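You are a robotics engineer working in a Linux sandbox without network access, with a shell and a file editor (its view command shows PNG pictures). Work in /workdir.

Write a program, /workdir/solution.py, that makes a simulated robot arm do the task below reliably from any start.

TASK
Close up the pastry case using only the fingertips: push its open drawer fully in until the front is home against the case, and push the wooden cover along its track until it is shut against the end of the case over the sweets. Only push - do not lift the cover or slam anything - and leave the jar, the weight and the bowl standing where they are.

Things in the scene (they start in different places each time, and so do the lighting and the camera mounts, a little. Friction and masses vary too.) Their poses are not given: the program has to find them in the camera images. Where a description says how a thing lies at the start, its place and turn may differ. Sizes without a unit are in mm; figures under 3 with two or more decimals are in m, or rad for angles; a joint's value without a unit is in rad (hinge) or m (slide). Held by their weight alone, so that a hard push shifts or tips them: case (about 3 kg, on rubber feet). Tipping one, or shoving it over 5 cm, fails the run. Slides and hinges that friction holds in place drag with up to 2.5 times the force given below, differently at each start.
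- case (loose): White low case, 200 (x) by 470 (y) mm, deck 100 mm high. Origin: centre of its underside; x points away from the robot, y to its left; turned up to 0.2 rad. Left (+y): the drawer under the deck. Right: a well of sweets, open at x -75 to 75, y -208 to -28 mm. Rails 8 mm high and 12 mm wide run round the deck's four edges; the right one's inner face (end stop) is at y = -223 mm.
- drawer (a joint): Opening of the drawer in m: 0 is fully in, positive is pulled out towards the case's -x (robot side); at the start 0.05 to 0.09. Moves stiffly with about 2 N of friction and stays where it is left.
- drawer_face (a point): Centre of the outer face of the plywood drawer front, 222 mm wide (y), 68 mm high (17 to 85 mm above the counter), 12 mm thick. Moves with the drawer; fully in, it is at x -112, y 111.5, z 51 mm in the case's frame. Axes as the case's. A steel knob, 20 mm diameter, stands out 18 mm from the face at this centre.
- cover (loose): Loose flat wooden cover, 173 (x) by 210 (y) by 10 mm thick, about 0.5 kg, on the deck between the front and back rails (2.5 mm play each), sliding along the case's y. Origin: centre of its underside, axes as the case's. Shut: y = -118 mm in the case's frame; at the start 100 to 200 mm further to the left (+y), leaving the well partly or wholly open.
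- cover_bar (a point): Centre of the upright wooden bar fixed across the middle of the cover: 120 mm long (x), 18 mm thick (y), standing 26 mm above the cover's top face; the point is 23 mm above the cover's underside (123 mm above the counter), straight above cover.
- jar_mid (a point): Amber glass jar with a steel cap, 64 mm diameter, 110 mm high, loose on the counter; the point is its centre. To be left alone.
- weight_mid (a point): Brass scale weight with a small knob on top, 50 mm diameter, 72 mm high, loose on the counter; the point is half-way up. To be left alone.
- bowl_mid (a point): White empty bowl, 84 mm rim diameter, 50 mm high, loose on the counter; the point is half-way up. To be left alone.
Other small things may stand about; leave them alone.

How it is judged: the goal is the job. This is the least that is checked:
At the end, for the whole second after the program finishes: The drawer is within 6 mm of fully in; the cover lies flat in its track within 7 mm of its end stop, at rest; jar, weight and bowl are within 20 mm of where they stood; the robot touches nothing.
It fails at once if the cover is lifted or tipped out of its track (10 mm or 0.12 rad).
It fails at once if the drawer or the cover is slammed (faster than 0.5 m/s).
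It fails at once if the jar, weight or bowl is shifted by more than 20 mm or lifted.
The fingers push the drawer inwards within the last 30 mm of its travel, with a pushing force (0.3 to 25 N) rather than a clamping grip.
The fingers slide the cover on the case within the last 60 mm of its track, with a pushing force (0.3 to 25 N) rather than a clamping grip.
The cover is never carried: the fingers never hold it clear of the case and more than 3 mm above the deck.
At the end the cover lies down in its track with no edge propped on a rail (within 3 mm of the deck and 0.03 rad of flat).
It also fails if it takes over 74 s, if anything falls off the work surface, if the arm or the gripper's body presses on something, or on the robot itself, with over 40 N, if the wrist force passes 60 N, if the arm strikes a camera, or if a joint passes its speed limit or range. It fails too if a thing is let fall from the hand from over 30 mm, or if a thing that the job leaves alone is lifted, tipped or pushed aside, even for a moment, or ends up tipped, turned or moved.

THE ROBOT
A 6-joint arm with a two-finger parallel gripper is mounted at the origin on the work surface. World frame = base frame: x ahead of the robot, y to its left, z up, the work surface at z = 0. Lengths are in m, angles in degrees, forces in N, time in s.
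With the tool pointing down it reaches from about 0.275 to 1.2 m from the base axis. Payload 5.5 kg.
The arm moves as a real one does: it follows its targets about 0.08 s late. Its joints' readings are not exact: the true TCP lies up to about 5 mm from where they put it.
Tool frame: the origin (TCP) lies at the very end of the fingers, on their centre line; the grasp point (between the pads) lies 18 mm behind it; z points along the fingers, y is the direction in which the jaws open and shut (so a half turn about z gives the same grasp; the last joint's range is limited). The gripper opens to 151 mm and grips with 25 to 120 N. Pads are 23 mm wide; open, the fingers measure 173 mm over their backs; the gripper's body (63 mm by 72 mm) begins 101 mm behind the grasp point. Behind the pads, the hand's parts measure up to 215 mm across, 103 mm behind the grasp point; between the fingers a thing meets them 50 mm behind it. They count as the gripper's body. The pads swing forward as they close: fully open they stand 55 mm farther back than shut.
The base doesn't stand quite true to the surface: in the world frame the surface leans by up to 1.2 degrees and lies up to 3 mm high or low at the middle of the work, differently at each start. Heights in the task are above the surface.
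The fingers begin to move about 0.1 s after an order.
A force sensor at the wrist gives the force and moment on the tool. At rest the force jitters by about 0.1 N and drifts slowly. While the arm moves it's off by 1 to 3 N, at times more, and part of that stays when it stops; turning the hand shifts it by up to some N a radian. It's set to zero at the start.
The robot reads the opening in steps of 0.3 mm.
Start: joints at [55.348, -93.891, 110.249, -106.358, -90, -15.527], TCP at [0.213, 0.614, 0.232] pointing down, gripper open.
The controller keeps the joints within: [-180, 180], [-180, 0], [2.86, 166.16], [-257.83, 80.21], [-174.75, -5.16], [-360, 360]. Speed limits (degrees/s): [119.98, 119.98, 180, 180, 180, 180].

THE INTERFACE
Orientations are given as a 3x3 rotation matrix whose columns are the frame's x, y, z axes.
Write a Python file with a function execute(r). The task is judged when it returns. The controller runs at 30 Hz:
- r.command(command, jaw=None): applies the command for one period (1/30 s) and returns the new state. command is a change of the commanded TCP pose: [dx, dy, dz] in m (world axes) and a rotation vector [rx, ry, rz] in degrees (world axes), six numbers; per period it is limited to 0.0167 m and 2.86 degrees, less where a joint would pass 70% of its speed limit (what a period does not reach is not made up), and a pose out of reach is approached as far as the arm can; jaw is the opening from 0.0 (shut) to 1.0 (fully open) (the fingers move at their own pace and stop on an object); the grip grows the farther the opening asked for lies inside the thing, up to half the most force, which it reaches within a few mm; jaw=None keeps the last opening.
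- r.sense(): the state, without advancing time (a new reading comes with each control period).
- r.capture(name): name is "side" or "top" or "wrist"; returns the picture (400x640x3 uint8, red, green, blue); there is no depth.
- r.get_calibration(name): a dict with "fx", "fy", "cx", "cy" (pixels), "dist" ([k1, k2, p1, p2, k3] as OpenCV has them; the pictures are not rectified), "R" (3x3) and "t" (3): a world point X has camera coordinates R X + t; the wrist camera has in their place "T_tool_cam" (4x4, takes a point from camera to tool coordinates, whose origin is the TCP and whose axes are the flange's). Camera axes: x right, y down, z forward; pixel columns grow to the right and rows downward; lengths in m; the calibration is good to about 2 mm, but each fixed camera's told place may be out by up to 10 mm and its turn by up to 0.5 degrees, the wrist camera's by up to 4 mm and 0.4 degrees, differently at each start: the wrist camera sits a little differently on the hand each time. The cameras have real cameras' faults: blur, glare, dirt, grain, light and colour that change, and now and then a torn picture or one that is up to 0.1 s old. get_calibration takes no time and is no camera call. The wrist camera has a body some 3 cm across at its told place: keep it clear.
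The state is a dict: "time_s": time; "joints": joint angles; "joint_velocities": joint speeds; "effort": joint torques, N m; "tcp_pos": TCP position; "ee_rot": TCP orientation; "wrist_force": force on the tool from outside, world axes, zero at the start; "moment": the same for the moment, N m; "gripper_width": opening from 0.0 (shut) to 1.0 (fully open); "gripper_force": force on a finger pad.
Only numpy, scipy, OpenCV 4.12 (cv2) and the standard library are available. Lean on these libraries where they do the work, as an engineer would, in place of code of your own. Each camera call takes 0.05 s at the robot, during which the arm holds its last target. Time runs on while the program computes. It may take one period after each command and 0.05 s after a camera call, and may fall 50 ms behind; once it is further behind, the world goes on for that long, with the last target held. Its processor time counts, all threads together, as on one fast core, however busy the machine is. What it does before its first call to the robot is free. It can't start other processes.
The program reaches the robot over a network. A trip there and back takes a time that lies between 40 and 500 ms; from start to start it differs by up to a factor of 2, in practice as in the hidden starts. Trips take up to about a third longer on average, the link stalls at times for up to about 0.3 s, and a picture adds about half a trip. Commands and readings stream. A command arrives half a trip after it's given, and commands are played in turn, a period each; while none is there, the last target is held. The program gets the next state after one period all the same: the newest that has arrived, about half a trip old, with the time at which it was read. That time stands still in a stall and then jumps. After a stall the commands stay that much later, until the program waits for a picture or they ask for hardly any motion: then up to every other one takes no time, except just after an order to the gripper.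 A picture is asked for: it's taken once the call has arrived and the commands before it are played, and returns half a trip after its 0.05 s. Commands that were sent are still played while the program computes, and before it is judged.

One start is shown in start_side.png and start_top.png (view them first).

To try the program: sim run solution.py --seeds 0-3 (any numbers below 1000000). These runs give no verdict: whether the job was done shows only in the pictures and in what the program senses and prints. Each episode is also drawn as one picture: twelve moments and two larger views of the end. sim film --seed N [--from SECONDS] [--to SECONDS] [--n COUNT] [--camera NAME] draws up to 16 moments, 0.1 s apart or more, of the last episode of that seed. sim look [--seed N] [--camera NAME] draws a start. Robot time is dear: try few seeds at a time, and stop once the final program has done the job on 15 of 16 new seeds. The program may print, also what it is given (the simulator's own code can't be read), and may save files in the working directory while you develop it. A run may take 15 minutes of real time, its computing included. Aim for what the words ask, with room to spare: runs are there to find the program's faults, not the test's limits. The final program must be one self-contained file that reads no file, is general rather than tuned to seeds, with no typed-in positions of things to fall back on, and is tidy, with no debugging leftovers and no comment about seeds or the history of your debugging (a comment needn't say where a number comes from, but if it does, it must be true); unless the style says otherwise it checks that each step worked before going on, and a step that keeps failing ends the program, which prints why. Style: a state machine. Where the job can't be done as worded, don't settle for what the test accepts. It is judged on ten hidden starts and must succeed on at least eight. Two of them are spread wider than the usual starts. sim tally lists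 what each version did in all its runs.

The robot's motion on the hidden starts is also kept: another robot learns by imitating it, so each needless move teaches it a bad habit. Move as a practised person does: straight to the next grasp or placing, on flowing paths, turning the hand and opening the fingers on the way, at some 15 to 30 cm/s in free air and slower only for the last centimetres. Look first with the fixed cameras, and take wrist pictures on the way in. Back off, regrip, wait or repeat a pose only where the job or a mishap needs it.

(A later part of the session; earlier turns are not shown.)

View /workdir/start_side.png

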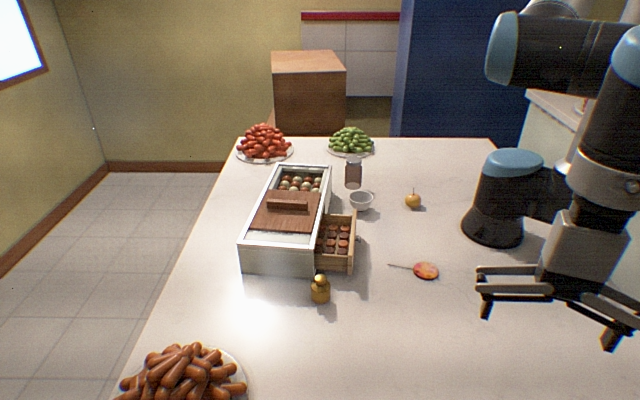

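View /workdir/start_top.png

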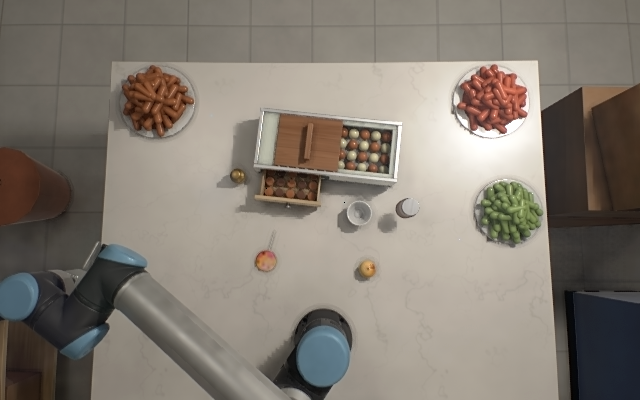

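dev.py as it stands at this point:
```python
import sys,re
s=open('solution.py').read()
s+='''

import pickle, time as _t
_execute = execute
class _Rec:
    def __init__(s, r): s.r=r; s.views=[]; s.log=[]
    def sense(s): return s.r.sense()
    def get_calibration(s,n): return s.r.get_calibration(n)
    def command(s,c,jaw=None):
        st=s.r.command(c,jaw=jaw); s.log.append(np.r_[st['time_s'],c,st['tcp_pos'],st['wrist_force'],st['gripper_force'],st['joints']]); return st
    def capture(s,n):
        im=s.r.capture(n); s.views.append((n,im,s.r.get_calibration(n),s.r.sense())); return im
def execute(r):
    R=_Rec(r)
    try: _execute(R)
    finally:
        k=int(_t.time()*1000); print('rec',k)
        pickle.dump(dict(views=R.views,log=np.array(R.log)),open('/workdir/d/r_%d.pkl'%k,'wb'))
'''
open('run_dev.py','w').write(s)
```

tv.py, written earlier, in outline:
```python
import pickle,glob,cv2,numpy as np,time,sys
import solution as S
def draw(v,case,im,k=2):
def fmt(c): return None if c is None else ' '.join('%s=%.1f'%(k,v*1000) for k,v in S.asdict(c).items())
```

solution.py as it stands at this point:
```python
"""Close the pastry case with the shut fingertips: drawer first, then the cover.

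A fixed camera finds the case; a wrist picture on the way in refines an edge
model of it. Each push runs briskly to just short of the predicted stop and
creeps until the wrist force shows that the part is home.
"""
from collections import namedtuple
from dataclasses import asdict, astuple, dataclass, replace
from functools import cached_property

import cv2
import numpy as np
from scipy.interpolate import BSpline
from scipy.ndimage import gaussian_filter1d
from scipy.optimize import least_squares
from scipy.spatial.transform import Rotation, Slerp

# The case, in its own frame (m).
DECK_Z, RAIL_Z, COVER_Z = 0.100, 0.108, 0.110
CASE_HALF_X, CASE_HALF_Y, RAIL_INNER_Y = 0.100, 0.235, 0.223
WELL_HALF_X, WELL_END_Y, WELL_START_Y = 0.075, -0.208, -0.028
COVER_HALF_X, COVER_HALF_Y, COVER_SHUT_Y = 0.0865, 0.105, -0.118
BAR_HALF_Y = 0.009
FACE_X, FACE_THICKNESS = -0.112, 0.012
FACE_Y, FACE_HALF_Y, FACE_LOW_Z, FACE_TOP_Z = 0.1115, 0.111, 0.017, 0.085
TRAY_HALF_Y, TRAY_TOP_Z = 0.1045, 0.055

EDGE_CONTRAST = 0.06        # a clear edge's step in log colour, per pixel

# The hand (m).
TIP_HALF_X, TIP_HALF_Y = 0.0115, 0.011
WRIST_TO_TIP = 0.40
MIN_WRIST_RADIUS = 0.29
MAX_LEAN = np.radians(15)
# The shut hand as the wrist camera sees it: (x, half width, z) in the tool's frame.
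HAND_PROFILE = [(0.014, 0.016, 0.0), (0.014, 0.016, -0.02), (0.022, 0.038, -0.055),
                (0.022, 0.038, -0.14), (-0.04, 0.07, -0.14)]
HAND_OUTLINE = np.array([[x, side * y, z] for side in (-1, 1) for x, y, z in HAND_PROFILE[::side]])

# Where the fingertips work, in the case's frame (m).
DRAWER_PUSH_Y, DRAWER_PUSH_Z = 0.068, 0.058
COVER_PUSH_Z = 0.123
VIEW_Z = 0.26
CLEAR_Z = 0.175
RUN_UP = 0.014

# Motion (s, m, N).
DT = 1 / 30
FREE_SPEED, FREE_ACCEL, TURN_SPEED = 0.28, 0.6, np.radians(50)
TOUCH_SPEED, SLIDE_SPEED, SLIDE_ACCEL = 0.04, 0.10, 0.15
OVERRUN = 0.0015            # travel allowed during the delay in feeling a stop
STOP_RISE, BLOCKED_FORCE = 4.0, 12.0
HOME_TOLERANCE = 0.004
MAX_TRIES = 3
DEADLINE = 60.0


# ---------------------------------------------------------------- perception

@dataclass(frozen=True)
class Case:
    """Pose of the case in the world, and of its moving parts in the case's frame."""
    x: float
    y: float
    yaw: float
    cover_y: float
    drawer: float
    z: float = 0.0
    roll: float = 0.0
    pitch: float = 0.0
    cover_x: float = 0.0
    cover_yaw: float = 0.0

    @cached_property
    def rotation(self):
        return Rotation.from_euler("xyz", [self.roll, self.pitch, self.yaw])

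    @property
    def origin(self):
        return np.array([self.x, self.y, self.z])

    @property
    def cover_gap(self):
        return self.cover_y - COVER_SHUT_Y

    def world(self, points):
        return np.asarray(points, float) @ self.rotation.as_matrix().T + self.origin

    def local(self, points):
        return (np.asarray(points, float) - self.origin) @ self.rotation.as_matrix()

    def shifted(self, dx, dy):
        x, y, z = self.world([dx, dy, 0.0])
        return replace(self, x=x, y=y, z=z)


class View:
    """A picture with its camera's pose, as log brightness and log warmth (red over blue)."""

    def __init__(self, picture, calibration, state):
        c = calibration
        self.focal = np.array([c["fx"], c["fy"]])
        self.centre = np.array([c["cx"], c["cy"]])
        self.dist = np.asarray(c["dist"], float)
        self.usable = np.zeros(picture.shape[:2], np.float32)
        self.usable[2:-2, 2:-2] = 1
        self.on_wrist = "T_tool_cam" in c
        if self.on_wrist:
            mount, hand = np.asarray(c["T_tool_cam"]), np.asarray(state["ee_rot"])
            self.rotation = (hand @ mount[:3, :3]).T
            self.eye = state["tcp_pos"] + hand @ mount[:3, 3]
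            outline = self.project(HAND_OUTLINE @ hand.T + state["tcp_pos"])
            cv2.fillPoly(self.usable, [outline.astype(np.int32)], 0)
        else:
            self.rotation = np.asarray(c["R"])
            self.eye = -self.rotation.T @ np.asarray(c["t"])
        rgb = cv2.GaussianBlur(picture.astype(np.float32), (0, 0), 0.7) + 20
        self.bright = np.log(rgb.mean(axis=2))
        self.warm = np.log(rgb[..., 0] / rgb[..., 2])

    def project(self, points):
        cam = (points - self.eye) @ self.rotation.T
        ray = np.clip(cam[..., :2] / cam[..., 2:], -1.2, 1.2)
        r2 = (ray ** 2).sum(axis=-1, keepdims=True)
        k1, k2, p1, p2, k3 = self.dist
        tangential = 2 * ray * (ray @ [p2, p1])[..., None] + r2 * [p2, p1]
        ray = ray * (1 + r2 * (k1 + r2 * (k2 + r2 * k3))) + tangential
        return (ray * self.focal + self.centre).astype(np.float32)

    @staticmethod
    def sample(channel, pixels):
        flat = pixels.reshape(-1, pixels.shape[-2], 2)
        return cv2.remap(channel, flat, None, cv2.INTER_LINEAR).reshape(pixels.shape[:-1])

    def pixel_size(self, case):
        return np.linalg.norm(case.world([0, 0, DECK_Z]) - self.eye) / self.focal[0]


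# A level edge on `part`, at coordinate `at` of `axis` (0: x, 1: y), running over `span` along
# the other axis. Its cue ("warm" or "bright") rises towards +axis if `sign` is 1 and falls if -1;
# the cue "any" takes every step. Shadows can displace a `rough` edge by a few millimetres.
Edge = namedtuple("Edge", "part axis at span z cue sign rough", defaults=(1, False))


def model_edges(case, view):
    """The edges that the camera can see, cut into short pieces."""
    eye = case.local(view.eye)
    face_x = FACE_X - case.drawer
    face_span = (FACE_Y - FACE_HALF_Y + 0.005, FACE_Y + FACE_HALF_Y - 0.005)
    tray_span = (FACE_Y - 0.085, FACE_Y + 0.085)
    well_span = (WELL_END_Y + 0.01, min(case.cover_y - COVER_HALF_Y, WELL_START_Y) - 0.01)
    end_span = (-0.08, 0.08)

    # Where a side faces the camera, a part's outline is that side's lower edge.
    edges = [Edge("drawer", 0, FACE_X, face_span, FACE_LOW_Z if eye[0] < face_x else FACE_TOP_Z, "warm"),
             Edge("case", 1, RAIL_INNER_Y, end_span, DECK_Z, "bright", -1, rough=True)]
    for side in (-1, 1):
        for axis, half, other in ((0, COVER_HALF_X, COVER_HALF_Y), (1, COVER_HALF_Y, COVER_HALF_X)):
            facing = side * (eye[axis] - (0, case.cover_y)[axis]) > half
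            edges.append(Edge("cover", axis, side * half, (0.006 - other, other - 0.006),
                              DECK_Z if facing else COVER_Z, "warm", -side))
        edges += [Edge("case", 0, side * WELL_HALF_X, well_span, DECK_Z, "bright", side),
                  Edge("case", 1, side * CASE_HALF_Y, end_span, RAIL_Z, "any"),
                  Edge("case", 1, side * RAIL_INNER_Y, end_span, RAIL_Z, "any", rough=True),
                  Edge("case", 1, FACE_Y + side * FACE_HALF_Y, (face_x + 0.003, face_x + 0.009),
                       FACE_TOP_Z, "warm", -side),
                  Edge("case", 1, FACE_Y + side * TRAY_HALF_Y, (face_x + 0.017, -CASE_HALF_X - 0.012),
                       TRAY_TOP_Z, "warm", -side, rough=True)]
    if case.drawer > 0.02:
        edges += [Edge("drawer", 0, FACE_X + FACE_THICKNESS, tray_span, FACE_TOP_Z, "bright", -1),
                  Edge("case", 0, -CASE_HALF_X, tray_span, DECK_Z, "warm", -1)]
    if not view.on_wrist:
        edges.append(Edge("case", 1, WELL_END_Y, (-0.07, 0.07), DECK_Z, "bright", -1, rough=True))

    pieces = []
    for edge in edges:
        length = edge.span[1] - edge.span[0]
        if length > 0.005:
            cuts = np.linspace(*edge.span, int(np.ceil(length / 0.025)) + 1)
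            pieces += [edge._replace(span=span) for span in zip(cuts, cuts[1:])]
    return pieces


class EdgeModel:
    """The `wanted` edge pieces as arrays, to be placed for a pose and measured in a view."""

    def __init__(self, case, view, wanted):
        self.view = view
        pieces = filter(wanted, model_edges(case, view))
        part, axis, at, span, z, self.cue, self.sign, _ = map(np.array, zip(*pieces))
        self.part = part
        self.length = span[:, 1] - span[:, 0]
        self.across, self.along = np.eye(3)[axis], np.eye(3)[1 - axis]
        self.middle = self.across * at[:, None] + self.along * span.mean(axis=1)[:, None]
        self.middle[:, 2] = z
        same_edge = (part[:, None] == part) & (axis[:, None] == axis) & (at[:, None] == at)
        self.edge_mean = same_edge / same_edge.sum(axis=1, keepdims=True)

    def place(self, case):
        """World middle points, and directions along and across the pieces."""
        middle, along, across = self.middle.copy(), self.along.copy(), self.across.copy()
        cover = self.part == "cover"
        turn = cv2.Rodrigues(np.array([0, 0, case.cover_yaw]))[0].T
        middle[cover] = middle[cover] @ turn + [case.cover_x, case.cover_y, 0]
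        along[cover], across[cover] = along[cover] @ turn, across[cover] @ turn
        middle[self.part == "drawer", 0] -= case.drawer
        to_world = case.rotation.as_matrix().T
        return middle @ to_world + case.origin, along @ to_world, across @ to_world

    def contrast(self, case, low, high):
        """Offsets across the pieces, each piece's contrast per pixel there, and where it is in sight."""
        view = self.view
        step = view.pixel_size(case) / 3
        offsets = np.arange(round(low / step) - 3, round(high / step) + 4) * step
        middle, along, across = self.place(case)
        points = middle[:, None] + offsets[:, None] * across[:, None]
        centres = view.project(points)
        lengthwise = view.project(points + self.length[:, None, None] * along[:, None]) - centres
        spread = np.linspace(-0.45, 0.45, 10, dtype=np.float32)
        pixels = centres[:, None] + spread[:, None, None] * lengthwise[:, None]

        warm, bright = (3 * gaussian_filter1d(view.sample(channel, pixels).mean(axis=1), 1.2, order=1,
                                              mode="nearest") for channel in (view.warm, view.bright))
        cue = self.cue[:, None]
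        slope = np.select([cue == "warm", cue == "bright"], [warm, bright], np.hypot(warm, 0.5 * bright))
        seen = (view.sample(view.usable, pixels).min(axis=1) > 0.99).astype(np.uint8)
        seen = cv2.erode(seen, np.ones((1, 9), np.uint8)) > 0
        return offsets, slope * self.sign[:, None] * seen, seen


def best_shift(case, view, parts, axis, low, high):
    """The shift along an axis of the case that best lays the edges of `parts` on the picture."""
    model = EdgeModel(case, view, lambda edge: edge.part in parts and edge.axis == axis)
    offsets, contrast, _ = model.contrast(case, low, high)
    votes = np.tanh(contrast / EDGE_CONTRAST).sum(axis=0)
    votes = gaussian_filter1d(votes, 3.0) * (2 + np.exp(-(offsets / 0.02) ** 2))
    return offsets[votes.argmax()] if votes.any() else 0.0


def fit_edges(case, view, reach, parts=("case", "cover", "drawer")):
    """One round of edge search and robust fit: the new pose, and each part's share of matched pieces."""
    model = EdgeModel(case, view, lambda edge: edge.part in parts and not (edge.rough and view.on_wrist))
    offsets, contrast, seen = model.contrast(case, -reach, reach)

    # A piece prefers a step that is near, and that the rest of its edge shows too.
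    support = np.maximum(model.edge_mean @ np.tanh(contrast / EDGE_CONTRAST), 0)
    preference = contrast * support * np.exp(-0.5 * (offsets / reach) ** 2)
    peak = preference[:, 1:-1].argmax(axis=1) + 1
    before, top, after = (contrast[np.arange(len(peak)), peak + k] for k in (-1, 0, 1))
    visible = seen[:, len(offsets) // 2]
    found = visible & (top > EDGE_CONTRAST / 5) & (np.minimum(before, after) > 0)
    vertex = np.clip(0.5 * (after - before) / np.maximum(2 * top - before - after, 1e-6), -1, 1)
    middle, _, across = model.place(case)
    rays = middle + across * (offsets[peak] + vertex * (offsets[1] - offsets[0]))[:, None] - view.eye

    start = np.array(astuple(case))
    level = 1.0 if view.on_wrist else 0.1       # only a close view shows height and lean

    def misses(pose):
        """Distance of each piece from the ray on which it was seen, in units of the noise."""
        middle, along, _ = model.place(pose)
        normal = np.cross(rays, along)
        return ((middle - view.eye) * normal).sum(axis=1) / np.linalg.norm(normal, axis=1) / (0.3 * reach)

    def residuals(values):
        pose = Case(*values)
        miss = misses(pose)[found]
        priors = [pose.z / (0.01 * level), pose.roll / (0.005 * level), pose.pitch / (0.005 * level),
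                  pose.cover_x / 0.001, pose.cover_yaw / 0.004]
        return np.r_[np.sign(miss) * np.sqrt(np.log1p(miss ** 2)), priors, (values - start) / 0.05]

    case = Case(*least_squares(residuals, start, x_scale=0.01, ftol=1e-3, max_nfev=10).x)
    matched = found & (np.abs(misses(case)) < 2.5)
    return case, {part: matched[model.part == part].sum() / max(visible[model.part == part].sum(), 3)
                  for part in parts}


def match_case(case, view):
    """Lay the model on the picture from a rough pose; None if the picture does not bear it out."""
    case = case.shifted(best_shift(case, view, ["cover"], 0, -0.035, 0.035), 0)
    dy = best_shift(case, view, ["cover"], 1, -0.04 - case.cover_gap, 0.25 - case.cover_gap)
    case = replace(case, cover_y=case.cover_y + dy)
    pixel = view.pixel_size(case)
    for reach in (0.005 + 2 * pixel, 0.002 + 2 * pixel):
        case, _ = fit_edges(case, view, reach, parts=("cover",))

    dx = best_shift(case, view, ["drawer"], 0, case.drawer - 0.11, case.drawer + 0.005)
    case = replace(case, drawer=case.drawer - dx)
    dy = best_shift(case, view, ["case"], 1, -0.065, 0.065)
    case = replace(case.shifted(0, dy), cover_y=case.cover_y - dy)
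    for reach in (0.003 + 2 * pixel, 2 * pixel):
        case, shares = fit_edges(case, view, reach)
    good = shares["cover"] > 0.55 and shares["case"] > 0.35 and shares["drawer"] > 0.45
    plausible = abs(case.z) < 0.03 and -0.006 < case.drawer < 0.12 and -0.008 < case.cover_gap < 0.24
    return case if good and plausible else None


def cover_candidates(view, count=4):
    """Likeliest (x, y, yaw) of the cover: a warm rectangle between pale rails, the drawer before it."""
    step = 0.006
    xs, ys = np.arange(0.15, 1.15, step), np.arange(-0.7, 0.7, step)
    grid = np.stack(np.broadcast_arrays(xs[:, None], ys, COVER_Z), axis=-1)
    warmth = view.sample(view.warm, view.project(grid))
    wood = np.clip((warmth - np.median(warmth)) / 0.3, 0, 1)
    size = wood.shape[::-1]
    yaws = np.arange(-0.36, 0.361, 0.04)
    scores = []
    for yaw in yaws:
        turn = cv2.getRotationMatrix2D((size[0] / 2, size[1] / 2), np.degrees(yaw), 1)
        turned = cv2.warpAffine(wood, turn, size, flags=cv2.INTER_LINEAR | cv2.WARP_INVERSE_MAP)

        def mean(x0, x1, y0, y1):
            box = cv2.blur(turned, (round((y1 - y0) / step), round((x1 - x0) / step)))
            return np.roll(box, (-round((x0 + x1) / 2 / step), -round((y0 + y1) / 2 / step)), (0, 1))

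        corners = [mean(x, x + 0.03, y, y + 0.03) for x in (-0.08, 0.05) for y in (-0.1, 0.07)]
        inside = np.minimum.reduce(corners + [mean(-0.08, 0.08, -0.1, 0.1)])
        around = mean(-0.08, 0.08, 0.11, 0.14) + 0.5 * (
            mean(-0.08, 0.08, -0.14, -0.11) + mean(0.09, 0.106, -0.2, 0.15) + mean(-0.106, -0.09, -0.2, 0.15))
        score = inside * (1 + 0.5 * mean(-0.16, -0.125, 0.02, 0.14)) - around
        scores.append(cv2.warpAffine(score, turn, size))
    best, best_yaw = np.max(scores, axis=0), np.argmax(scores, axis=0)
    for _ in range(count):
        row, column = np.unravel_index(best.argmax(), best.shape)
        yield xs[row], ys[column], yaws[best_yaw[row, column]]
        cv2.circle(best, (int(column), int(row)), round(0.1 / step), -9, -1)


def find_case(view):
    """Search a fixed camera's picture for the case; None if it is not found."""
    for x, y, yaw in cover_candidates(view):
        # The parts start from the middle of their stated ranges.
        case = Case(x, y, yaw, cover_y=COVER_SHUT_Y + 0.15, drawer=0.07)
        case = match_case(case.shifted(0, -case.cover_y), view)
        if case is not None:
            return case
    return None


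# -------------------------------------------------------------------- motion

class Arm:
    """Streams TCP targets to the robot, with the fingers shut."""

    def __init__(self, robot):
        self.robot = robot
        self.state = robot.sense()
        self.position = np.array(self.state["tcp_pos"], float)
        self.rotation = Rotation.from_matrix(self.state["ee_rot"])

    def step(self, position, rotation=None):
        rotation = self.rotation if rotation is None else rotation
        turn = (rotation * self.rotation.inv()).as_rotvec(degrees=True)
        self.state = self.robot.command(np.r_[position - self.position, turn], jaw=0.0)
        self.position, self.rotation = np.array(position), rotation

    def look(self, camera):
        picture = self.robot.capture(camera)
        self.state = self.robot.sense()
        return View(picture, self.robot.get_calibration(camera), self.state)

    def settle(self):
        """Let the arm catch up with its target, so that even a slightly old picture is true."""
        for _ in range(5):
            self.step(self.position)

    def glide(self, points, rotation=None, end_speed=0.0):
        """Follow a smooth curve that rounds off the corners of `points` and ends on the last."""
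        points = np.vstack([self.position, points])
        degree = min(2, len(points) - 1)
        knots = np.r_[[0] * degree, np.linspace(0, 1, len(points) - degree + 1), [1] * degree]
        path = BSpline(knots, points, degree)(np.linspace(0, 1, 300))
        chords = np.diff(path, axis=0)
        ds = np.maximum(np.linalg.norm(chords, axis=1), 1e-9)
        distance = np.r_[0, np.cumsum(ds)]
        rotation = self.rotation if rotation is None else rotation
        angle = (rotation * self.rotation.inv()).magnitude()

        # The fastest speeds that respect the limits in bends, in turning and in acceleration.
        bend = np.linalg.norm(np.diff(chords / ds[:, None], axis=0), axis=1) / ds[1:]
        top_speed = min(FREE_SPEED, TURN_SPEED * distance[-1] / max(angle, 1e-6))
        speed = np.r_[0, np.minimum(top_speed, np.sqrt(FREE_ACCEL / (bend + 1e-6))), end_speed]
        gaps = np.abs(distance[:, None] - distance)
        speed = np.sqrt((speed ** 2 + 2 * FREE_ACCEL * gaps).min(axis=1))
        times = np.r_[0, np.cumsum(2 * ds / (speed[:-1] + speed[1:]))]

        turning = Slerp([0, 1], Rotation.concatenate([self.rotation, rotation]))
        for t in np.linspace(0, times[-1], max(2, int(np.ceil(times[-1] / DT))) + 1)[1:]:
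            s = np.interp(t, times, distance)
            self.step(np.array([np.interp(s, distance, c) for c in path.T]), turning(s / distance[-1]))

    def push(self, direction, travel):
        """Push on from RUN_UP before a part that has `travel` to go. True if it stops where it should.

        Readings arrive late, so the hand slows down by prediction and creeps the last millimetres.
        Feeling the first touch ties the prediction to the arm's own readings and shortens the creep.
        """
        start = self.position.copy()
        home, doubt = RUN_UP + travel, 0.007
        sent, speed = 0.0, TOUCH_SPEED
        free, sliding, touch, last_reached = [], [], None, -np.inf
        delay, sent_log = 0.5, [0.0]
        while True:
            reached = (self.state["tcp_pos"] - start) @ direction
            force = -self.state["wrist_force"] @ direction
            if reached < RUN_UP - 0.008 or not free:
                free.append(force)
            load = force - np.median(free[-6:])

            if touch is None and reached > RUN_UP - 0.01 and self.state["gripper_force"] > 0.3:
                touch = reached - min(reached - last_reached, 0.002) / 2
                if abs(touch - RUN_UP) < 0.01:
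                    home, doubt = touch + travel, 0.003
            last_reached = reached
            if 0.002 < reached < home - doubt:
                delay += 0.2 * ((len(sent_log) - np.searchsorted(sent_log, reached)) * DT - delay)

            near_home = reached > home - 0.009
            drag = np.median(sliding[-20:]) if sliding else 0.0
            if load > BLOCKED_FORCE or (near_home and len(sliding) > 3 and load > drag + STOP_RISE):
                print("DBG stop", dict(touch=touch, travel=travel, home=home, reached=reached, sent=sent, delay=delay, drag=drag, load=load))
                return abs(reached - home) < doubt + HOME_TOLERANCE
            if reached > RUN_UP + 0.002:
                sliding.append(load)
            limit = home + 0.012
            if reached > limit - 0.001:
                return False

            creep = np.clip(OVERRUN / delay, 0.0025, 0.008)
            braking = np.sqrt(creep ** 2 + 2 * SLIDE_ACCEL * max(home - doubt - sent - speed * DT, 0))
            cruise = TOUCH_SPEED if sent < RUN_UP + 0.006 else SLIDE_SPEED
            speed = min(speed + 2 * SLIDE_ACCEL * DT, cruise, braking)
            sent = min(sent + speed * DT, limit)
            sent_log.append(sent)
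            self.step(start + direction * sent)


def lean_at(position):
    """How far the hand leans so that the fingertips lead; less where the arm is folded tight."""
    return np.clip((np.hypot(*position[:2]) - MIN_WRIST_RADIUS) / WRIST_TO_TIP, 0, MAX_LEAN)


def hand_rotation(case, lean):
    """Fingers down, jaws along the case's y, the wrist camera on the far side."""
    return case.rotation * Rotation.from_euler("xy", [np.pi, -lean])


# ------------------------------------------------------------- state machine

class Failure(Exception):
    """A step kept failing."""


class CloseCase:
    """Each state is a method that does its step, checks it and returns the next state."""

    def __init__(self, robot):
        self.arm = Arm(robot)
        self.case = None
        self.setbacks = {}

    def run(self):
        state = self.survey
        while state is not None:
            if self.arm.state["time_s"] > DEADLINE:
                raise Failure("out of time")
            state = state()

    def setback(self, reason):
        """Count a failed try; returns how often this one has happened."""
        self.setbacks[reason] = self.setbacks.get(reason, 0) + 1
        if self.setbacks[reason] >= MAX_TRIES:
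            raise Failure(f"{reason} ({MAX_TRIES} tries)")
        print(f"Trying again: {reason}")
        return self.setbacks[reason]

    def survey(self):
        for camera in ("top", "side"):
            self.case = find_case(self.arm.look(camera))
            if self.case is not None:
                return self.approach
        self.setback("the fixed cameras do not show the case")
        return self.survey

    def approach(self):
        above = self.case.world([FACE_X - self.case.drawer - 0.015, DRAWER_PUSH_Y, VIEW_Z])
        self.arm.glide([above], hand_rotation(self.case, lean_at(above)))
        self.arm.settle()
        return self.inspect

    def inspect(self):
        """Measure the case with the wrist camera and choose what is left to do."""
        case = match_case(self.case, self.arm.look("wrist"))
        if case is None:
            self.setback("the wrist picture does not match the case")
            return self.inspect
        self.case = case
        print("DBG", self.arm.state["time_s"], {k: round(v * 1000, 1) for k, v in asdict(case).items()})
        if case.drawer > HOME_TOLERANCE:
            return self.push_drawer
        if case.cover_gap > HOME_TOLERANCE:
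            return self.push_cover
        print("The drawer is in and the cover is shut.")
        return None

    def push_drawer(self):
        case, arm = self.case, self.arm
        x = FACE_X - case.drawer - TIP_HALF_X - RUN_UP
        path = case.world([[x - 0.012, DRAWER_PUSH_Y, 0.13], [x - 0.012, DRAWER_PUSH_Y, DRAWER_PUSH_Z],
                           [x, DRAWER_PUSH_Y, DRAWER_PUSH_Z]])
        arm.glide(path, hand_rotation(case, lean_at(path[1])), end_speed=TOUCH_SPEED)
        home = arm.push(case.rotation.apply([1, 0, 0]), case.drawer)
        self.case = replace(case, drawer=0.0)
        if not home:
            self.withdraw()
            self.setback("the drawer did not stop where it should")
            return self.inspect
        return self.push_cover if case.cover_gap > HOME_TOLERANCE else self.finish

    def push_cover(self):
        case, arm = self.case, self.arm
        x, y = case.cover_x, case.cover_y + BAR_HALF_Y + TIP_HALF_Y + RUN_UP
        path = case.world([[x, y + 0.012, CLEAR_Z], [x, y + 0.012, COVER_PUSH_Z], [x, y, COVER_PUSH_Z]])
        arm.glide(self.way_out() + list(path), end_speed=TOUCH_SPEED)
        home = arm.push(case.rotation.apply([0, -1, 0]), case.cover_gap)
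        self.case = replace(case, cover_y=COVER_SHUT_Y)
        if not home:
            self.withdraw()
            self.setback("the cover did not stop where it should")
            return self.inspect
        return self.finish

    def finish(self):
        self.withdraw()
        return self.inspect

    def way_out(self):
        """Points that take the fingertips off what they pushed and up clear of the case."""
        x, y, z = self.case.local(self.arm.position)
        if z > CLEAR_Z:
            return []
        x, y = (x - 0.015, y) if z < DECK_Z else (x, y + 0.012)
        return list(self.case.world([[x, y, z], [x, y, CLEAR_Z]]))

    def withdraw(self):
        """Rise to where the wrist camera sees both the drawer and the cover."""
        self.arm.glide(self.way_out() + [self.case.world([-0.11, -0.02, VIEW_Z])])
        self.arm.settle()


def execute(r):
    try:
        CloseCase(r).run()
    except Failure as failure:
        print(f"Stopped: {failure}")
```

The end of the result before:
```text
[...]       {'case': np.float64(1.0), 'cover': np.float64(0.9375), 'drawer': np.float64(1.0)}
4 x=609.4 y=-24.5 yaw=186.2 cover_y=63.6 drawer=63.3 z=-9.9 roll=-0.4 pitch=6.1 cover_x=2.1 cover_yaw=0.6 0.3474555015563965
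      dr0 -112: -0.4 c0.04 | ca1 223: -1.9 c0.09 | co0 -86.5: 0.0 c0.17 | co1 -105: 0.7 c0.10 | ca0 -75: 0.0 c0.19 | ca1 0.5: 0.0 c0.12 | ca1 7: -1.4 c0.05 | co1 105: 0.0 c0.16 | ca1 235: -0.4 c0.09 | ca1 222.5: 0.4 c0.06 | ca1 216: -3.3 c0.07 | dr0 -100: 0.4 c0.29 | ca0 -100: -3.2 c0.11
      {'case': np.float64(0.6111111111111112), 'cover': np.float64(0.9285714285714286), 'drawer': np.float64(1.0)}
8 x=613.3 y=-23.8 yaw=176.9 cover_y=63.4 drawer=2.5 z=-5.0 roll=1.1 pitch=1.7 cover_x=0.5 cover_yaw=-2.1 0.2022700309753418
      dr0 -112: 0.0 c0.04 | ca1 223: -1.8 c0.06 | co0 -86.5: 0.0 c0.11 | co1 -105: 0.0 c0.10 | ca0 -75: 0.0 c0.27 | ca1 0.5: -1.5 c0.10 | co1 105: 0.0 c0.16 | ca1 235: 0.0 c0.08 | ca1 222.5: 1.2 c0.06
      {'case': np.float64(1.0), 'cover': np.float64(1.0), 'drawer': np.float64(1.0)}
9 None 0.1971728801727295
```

```bash
cd /workdir; sed -i 's/same_edge = (part\[:, None\] == part) & (axis\[:, None\] == axis) & (at\[:, None\] == at)/same_edge = np.all([key[:, None] == key for key in (part, axis, at, z)], axis=0)/' solution.py; python3 dev.py; sim run run_dev.py --seeds 0,9,11 | sed 's/np.float64//g'
```

```text
seed 0: ran (19.22 s, 0.24 s of it while the program computed)
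  peaks (forces smoothed over 0.04 s; joint_speed as a share of its limit): {'wrist_N': 20.89, 'joint_speed': 0.3}
  printed:
    DBG 3.925 {'x': (693.7), 'y': (-56.4), 'yaw': (-179.3), 'cover_y': (40.5), 'drawer': (79.6), 'z': (-2.7), 'roll': (-4.1), 'pitch': (0.6), 'cover_x': (2.2), 'cover_yaw': (-2.3)}
    DBG stop {'touch': (0.014854664565061713), 'travel': (0.07958359702153471), 'home': (0.09443826158659642), 'reached': (0.09763304842825588), 'sent': (0.09913393923762223), 'delay': (0.5139126694288454), 'drag': (3.0047964801574327), 'load': (7.115989945990084)}
    DBG stop {'touch': (0.014841909735816457), 'travel': (0.15846713113353425), 'home': (0.1733090408693507), 'reached': (0.17456918505127272), 'sent': (0.17647920221859986), 'delay': (0.4862139361760481), 'drag': (1.757148428830944), 'load': (6.400920527745706)}
    DBG 17.6583 {'x': (695.2), 'y': (-62.2), 'yaw': (-187.9), 'cover_y': (-116.3), 'drawer': (2.0), 'z': (-12.0), 'roll': (-11.2), 'pitch': (-1.6), 'cover_x': (-0.0), 'cover_yaw': (2.9)}
    The drawer is in and the cover is shut.
    rec 1799217983613
seed 9: ran (23.09 s, 0.14 s of it while the program computed)
  peaks (forces smoothed over 0.04 s; joint_speed as a share of its limit): {'wrist_N': 22.76, 'joint_speed': 0.3}
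  printed:
    DBG 3.5833 {'x': (694.5), 'y': (66.0), 'yaw': (118.9), 'cover_y': (69.4), 'drawer': (74.4), 'z': (9.1), 'roll': (-1.6), 'pitch': (1.2), 'cover_x': (1.8), 'cover_yaw': (-0.4)}
    DBG stop {'touch': (0.01151882952528169), 'travel': (0.07443489339302035), 'home': (0.08595372291830204), 'reached': (0.09041297190070935), 'sent': (0.09211851179923644), 'delay': (0.5627449469041197), 'drag': (3.4111934949271765), 'load': (8.478559936698463)}
    Trying again: the cover did not stop where it should
    DBG 21.5833 {'x': (697.5), 'y': (71.5), 'yaw': (115.2), 'cover_y': (-116.5), 'drawer': (1.9), 'z': (-8.0), 'roll': (2.4), 'pitch': (6.8), 'cover_x': (0.0), 'cover_yaw': (0.3)}
    The drawer is in and the cover is shut.
    rec 1799218002999
seed 11: ran (15.88 s, 0.29 s of it while the program computed)
  peaks (forces smoothed over 0.04 s; joint_speed as a share of its limit): {'wrist_N': 19.42, 'joint_speed': 0.32}
  printed:
    DBG 3.7083 {'x': (660.1), 'y': (-69.2), 'yaw': (-179.9), 'cover_y': (-10.1), 'drawer': (53.9), 'z': (-6.6), 'roll': (-2.6), 'pitch': (-1.5), 'cover_x': (0.3), 'cover_yaw': (-2.0)}
    DBG stop {'touch': (0.016503056180158647), 'travel': (0.05392295720678889), 'home': (0.07042601338694754), 'reached': (0.072436124901042), 'sent': (0.07400350874076908), 'delay': (0.39770348659594684), 'drag': (2.9731999190999367), 'load': (7.589415707362512)}
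    DBG stop {'touch': (0.011141634212405778), 'travel': (0.10786275291052536), 'home': (0.11900438712293113), 'reached': (0.11636566704758153), 'sent': (0.1180752333495423), 'delay': (0.42614513254536696), 'drag': (1.4094610683642665), 'load': (5.613244661170983)}
    DBG 14.325 {'x': (661.1), 'y': (-69.2), 'yaw': (-191.1), 'cover_y': (-116.4), 'drawer': (-0.1), 'z': (-8.2), 'roll': (-2.1), 'pitch': (0.7), 'cover_x': (-0.0), 'cover_yaw': (1.4)}
    The drawer is in and the cover is shut.
    rec 1799217966808
seed 0 drawn, picture: /workdir/pics/film_6_0.png
seed 9 drawn, picture: /workdir/pics/film_6_9.png
seed 11 drawn, picture: /workdir/pics/film_6_11.png
3 run
```

```bash
cd /workdir; cat > tr.py <<'E'
import pickle,glob,cv2,numpy as np,sys
import solution as S
from tv import *
o=[]
fs=sorted(glob.glob('d/r_*'))
for f in eval('fs'+(sys.argv[1] if len(sys.argv)>1 else '')):
    D=pickle.load(open(f,'rb')); print(f); c=None;k=0
    for n,im,cal,s in D['views']:
        v=S.View(im,cal,s)
        if n!='wrist': c=S.find_case(v); print(n,fmt(c)); continue
        if k and s['time_s']>9: c=S.replace(c,drawer=0,cover_y=-.118)
        k+=1
        c2=S.match_case(c,v); print(n,fmt(c2))
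        if c2 and len(sys.argv)>2: resid(v,c2)
        c=c2 or c
        o.append(draw(v,c2,im,1.5))
if len(o)%2:o.append(o[0]*0)
cv2.imwrite('m.png',np.vstack([np.hstack(o[i:i+2]) for i in range(0,len(o),2)]))
E
python3 tr.py '' 1
python3 - <<'E'
import pickle,numpy as np
np.set_printoptions(precision=2,suppress=True,linewidth=200)
L=pickle.load(open('/workdir/d/r_1799218002999.pkl','rb'))['log']
for l in L[90::5]: print('%.2f'%l[0],'%.0f'%(np.linalg.norm(l[1:4])*30000),l[7:10]*1000,l[10:14])
E
```

View /workdir/m.png

```text
d/r_1799217966808.pkl
top x=653.2 y=-60.9 yaw=-179.6 cover_y=-13.8 drawer=52.0 z=0.1 roll=-0.0 pitch=-0.0 cover_x=0.9 cover_yaw=-0.7
wrist x=660.1 y=-69.2 yaw=-179.9 cover_y=-10.1 drawer=53.9 z=-6.6 roll=-2.6 pitch=-1.5 cover_x=0.3 cover_yaw=-2.0
      dr0 -112: 0.0 c0.07 | ca1 223: -2.3 c0.05 | co0 -86.5: 0.0 c0.18 | co1 -105: 0.6 c0.09 | ca0 -75: 0.4 c0.36 | ca1 -235: -0.2 c0.09 | ca1 -223: 0.6 c0.05 | ca1 0.5: 2.3 c0.04 | ca1 7: 4.0 c0.04 | co1 105: -0.2 c0.17 | ca1 235: 0.0 c0.04 | ca1 222.5: -0.8 c0.09 | ca1 216: -3.6 c0.07 | dr0 -100: 0.0 c0.36 | ca0 -100: -0.4 c0.19
      {'case': np.float64(0.95), 'cover': np.float64(1.0), 'drawer': np.float64(1.0)}
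wrist x=661.1 y=-69.2 yaw=-191.1 cover_y=-116.4 drawer=-0.1 z=-8.2 roll=-2.1 pitch=0.7 cover_x=-0.0 cover_yaw=1.4
      dr0 -112: 0.0 c0.07 | ca1 223: -0.7 c0.03 | co0 -86.5: 0.0 c0.11 | co1 -105: 0.0 c0.14 | ca1 -235: 0.0 c0.07 | ca1 -223: 0.7 c0.14 | co1 105: 0.0 c0.13 | ca1 235: 0.0 c0.06 | ca1 222.5: -1.8 c0.07
      {'case': np.float64(1.0), 'cover': np.float64(0.9310344827586207), 'drawer': np.float64(1.0)}
d/r_1799217983613.pkl
top x=704.1 y=-55.8 yaw=-194.9 cover_y=40.3 drawer=79.9 z=-0.3 roll=0.0 pitch=-0.0 cover_x=1.2 cover_yaw=-0.9
wrist x=693.7 y=-56.4 yaw=-179.3 cover_y=40.5 drawer=79.6 z=-2.7 roll=-4.1 pitch=0.6 cover_x=2.2 cover_yaw=-2.3
      dr0 -112: -0.4 c0.03 | ca1 223: -3.4 c0.10 | co0 -86.5: 0.4 c0.22 | co1 -105: 2.3 c0.04 | ca0 -75: 0.4 c0.26 | ca1 -235: -0.4 c0.02 | ca1 -223: 1.1 c0.03 | ca1 0.5: 0.8 c0.05 | ca1 7: 3.4 c0.03 | co1 105: -0.4 c0.15 | ca1 235: 0.0 c0.02 | ca1 222.5: 1.5 c0.02 | ca1 216: -2.6 c0.04 | dr0 -100: 0.0 c0.27 | ca0 -100: -0.8 c0.14
      {'case': np.float64(1.0), 'cover': np.float64(0.8571428571428571), 'drawer': np.float64(1.0)}
wrist x=695.2 y=-62.2 yaw=-187.9 cover_y=-116.3 drawer=2.0 z=-12.0 roll=-11.2 pitch=-1.6 cover_x=-0.0 cover_yaw=2.9
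      dr0 -112: 0.0 c0.05 | ca1 223: 2.9 c0.04 | co0 -86.5: -0.4 c0.13 | co1 -105: -0.4 c0.15 | ca1 -235: 0.4 c0.04 | ca1 -223: 0.4 c0.16 | co1 105: 0.0 c0.16 | ca1 235: -0.4 c0.04 | ca1 222.5: -1.4 c0.00
      {'case': np.float64(0.9333333333333333), 'cover': np.float64(1.0), 'drawer': np.float64(1.0)}
d/r_1799218002999.pkl
top x=703.3 y=109.7 yaw=115.9 cover_y=35.1 drawer=76.1 z=-0.1 roll=0.0 pitch=0.0 cover_x=1.2 cover_yaw=-1.3
wrist x=694.5 y=66.0 yaw=118.9 cover_y=69.4 drawer=74.4 z=9.1 roll=-1.6 pitch=1.2 cover_x=1.8 cover_yaw=-0.4
      dr0 -112: -0.4 c0.08 | ca1 223: -1.7 c0.12 | co0 -86.5: 0.0 c0.16 | co1 -105: 0.0 c0.05 | ca0 -75: 0.0 c0.22 | ca1 0.5: -2.6 c0.00 | ca1 7: 4.1 c0.00 | co1 105: 0.0 c0.11 | ca1 235: -0.4 c0.03 | ca1 222.5: 1.1 c0.05 | ca1 216: -3.7 c0.05 | dr0 -100: 0.0 c0.24 | ca0 -100: -0.4 c0.10
      {'case': np.float64(0.9473684210526315), 'cover': np.float64(1.0), 'drawer': np.float64(1.0)}
wrist x=697.5 y=71.5 yaw=115.2 cover_y=-116.5 drawer=1.9 z=-8.0 roll=2.4 pitch=6.8 cover_x=0.0 cover_yaw=0.3
      dr0 -112: 0.0 c0.06 | ca1 223: -2.0 c0.10 | co0 -86.5: 0.4 c0.13 | co1 -105: 0.0 c0.12 | ca1 -235: 0.0 c0.03 | ca1 -223: -0.4 c0.13 | ca1 0.5: 0.4 c0.04 | co0 86.5: -0.4 c0.11 | co1 105: 0.0 c0.10 | ca1 235: 0.0 c0.04 | ca1 222.5: 1.5 c0.06
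      {'case': np.float64(1.0), 'cover': np.float64(1.0), 'drawer': np.float64(1.0)}
4.03 257 [493.37 153.02 258.17] [-0.37  0.23  0.72  0.  ]
4.22 273 [491.09 149.24 248.42] [0.25 0.14 1.57 0.  ]
4.37 225 [486.38 141.7  228.32] [-0.31  0.57  0.73  0.  ]
4.55 178 [477.11 127.14 186.78] [-0.36 -0.33  0.66  0.  ]
4.72 83 [468.47 113.73 141.78] [-0.   -1.28 -0.47  0.  ]
4.87 40 [464.44 107.8  110.16] [-0.69 -0.84 -0.76  0.  ]
5.05 40 [466.29 107.39  79.3 ] [-0.86 -0.72 -1.9   0.  ]
5.21 40 [473.34 108.26  67.72] [-0.26 -0.41 -0.93  0.  ]
5.36 60 [480.12 108.98  67.12] [ 0.01 -0.45 -0.19  0.  ]
5.56 100 [488.06 109.91  67.15] [-3.68 -1.03  1.06  1.45]
5.72 92 [494.27 110.63  67.07] [-3.4  -1.98  1.1   1.59]
5.89 68 [504.91 111.86  66.99] [-4.21 -2.82  0.33  1.79]
6.02 44 [516.74 113.21  66.92] [-3.13 -2.8  -0.32  1.73]
6.22 21 [535.73 115.4   66.77] [-2.91 -3.89 -1.45  1.61]
6.38 3 [546.33 116.66  66.71] [-3.21 -4.02 -2.26  1.54]
6.56 3 [553.92 117.59  66.69] [-2.66 -3.21 -2.03  1.47]
6.71 3 [557.12 117.97  66.73] [-2.6  -3.55 -1.78  1.42]
6.89 3 [558.11 118.09  66.72] [-3.08 -3.95 -1.72  1.43]
7.05 3 [558.6  118.15  66.71] [-3.09 -3.86 -1.54  1.43]
7.18 3 [559.01 118.2   66.71] [-3.08 -3.96 -1.61  1.43]
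7.38 3 [559.66 118.28  66.71] [-2.84 -3.94 -1.84  1.43]
7.51 3 [560.01 118.34  66.71] [-3.19 -3.74 -1.79  1.43]
7.72 3 [560.66 118.42  66.7 ] [-2.97 -3.78 -1.76  1.43]
7.86 3 [561.   118.46  66.7 ] [-3.07 -3.7  -1.96  1.43]
7.98 3 [561.29 118.49  66.7 ] [-2.99 -3.67 -1.88  1.42]
8.20 3 [561.84 118.56  66.69] [-3.15 -3.72 -1.97  1.43]
8.38 3 [562.28 118.61  66.69] [-3.35 -3.76 -1.86  1.43]
8.55 3 [562.81 118.67  66.69] [-3.24 -3.95 -1.81  1.43]
8.70 3 [563.21 118.72  66.68] [-3.4  -3.58 -2.    1.43]
8.82 3 [563.49 118.76  66.69] [-3.23 -3.43 -1.92  1.43]
9.03 3 [564.06 118.82  66.69] [-3.11 -3.45 -2.02  1.43]
9.22 3 [564.59 118.89  66.68] [-3.13 -3.65 -1.64  1.43]
9.34 3 [564.91 118.92  66.68] [-3.1  -3.48 -1.79  1.43]
9.54 3 [565.44 118.99  66.68] [-3.07 -3.57 -1.8   1.43]
9.68 3 [565.7  119.02  66.62] [-5.6  -4.08 -0.08  2.7 ]
9.88 67 [565.94 119.02  66.49] [-12.86  -5.33   5.8    6.38]
10.06 161 [566.14 119.04  66.4 ] [-20.78  -6.07  12.6   10.39]
10.21 247 [565.91 119.01  66.6 ] [-3.48 -3.42 -0.91  1.91]
10.38 170 [559.   118.46  73.82] [-0.37 -0.61 -1.99  0.  ]
10.53 176 [553.6  117.87  97.72] [-1.02 -0.48 -1.22  0.  ]
10.71 262 [553.97 118.29 137.01] [-1.32 -1.24  0.13  0.  ]
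10.88 243 [564.98 123.63 164.69] [-0.9  -1.34  0.68  0.  ]
11.03 145 [583.78 132.79 178.26] [-1.92 -0.84  0.08  0.  ]
11.18 98 [615.93 148.34 184.18] [-0.72 -0.62  1.17  0.  ]
11.38 114 [661.09 170.37 179.24] [ 0.57 -0.86  0.19  0.  ]
11.52 49 [677.23 178.28 170.44] [ 0.81 -0.82  0.22  0.  ]
11.72 40 [682.93 180.39 149.25] [-0.71 -0.02 -0.83  0.  ]
11.88 40 [683.1  174.53 133.87] [-0.85 -0.65 -1.55  0.  ]
12.04 40 [684.19 167.24 131.76] [-0.6  -1.09 -0.37  0.  ]
12.12 90 [684.64 164.21 131.85] [-0.64  0.07 -0.67  0.  ]
12.38 100 [686.02 154.12 132.09] [-0.69  2.1   1.67  1.11]
12.56 100 [686.93 147.28 132.23] [-0.7   3.    2.48  1.41]
12.71 100 [688.36 135.65 132.3 ] [-0.59  2.89  2.66  1.52]
12.89 100 [690.55 117.51 132.35] [-1.4   2.43  3.59  1.84]
13.04 100 [692.36 102.6  132.41] [-1.41  2.84  3.64  2.  ]
13.22 100 [694.58  84.39 132.48] [-1.44  1.88  4.12  2.21]
13.33 100 [695.88  73.64 132.52] [-1.56  2.36  4.57  2.33]
13.53 94 [698.18  54.6  132.58] [-1.21  3.29  4.77  2.47]
13.69 70 [700.19  38.05 132.64] [-1.29  2.93  5.04  2.69]
13.88 46 [702.5   19.01 132.72] [-1.27  3.37  5.93  2.94]
14.05 23 [704.44   3.07 132.78] [-1.29  3.11  6.16  3.14]
14.18 4 [705.71  -7.25 132.84] [-1.43  3.13  6.3   3.33]
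14.38 3 [707.   -17.92 132.89] [-1.31  3.03  6.55  3.58]
14.55 3 [707.55 -22.55 132.91] [-1.44  3.38  7.36  3.66]
14.71 3 [707.73 -24.03 132.91] [-1.45  3.41  7.22  3.69]
14.88 3 [707.8  -24.61 132.92] [-1.67  3.57  7.32  3.69]
14.97 3 [707.83 -24.88 132.92] [-1.59  3.66  7.23  3.7 ]
15.18 3 [707.9  -25.47 132.92] [-1.59  3.69  7.48  3.72]
15.36 3 [707.96 -26.   132.92] [-1.73  3.83  7.43  3.74]
15.51 3 [708.01 -26.44 132.92] [-1.82  3.7   7.33  3.75]
15.72 3 [708.08 -27.03 132.93] [-1.87  3.65  7.55  3.77]
15.88 3 [708.14 -27.5  132.93] [-1.54  3.76  7.53  3.78]
16.02 3 [708.2  -27.95 132.93] [-1.79  3.77  7.61  3.78]
16.22 3 [708.24 -28.32 132.93] [-2.    3.73  7.47  3.79]
16.39 3 [708.33 -29.02 132.93] [-1.81  3.78  7.53  3.8 ]
16.53 3 [708.38 -29.43 132.94] [-2.01  3.68  7.41  3.81]
16.72 3 [708.43 -29.9  132.94] [-1.96  3.77  7.47  3.82]
16.86 3 [708.48 -30.29 132.94] [-1.95  3.5   7.48  3.82]
17.02 3 [708.54 -30.8  132.94] [-1.99  3.48  7.51  3.83]
17.22 3 [708.61 -31.37 132.94] [-1.97  3.52  7.44  3.84]
17.38 3 [708.67 -31.82 132.95] [-2.09  3.75  7.31  3.85]
17.51 3 [708.71 -32.16 132.95] [-1.98  3.72  7.67  3.85]
17.72 3 [708.79 -32.85 132.95] [-2.07  3.67  7.77  3.86]
17.85 3 [708.84 -33.25 132.95] [-1.84  3.77  7.8   3.87]
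18.05 3 [708.91 -33.83 132.95] [-1.95  3.71  7.98  3.88]
18.22 3 [708.97 -34.32 132.96] [-1.95  3.92  7.84  3.89]
18.35 3 [709.01 -34.71 132.96] [-2.01  3.74  7.77  3.89]
18.54 3 [709.08 -35.27 132.96] [-2.    3.89  7.81  3.9 ]
18.70 3 [709.14 -35.73 132.96] [-1.89  3.91  7.64  3.91]
18.89 3 [709.21 -36.29 132.96] [-1.88  4.01  7.7   3.92]
19.04 3 [709.26 -36.73 132.96] [-2.03  3.77  7.77  3.92]
19.22 3 [709.33 -37.32 132.97] [-1.72  3.78  7.75  3.93]
19.38 1 [709.38 -37.7  132.97] [-1.71  3.89  7.76  3.94]
19.55 30 [709.44 -38.21 132.97] [-1.91  3.85  7.64  3.95]
19.69 108 [709.5  -38.7  132.97] [-1.88  3.8   7.93  3.95]
19.84 85 [709.51 -38.67 132.98] [-1.63  3.23  7.72  3.92]
20.05 179 [707.76 -31.22 137.2 ] [-0.1   0.24 -2.17  0.  ]
20.22 277 [707.58 -27.2  155.82] [ 0.11 -0.62  0.71  0.  ]
20.30 280 [706.27 -26.41 163.82] [-0.55 -0.03  1.49  0.  ]
20.56 190 [680.91 -13.66 195.48] [ 0.21 -1.12 -0.66  0.  ]
20.71 88 [652.32   0.91 220.83] [-0.26 -0.45 -0.17  0.  ]
20.86 0 [623.2   15.72 243.82] [-1.    0.37  0.59  0.  ]
```

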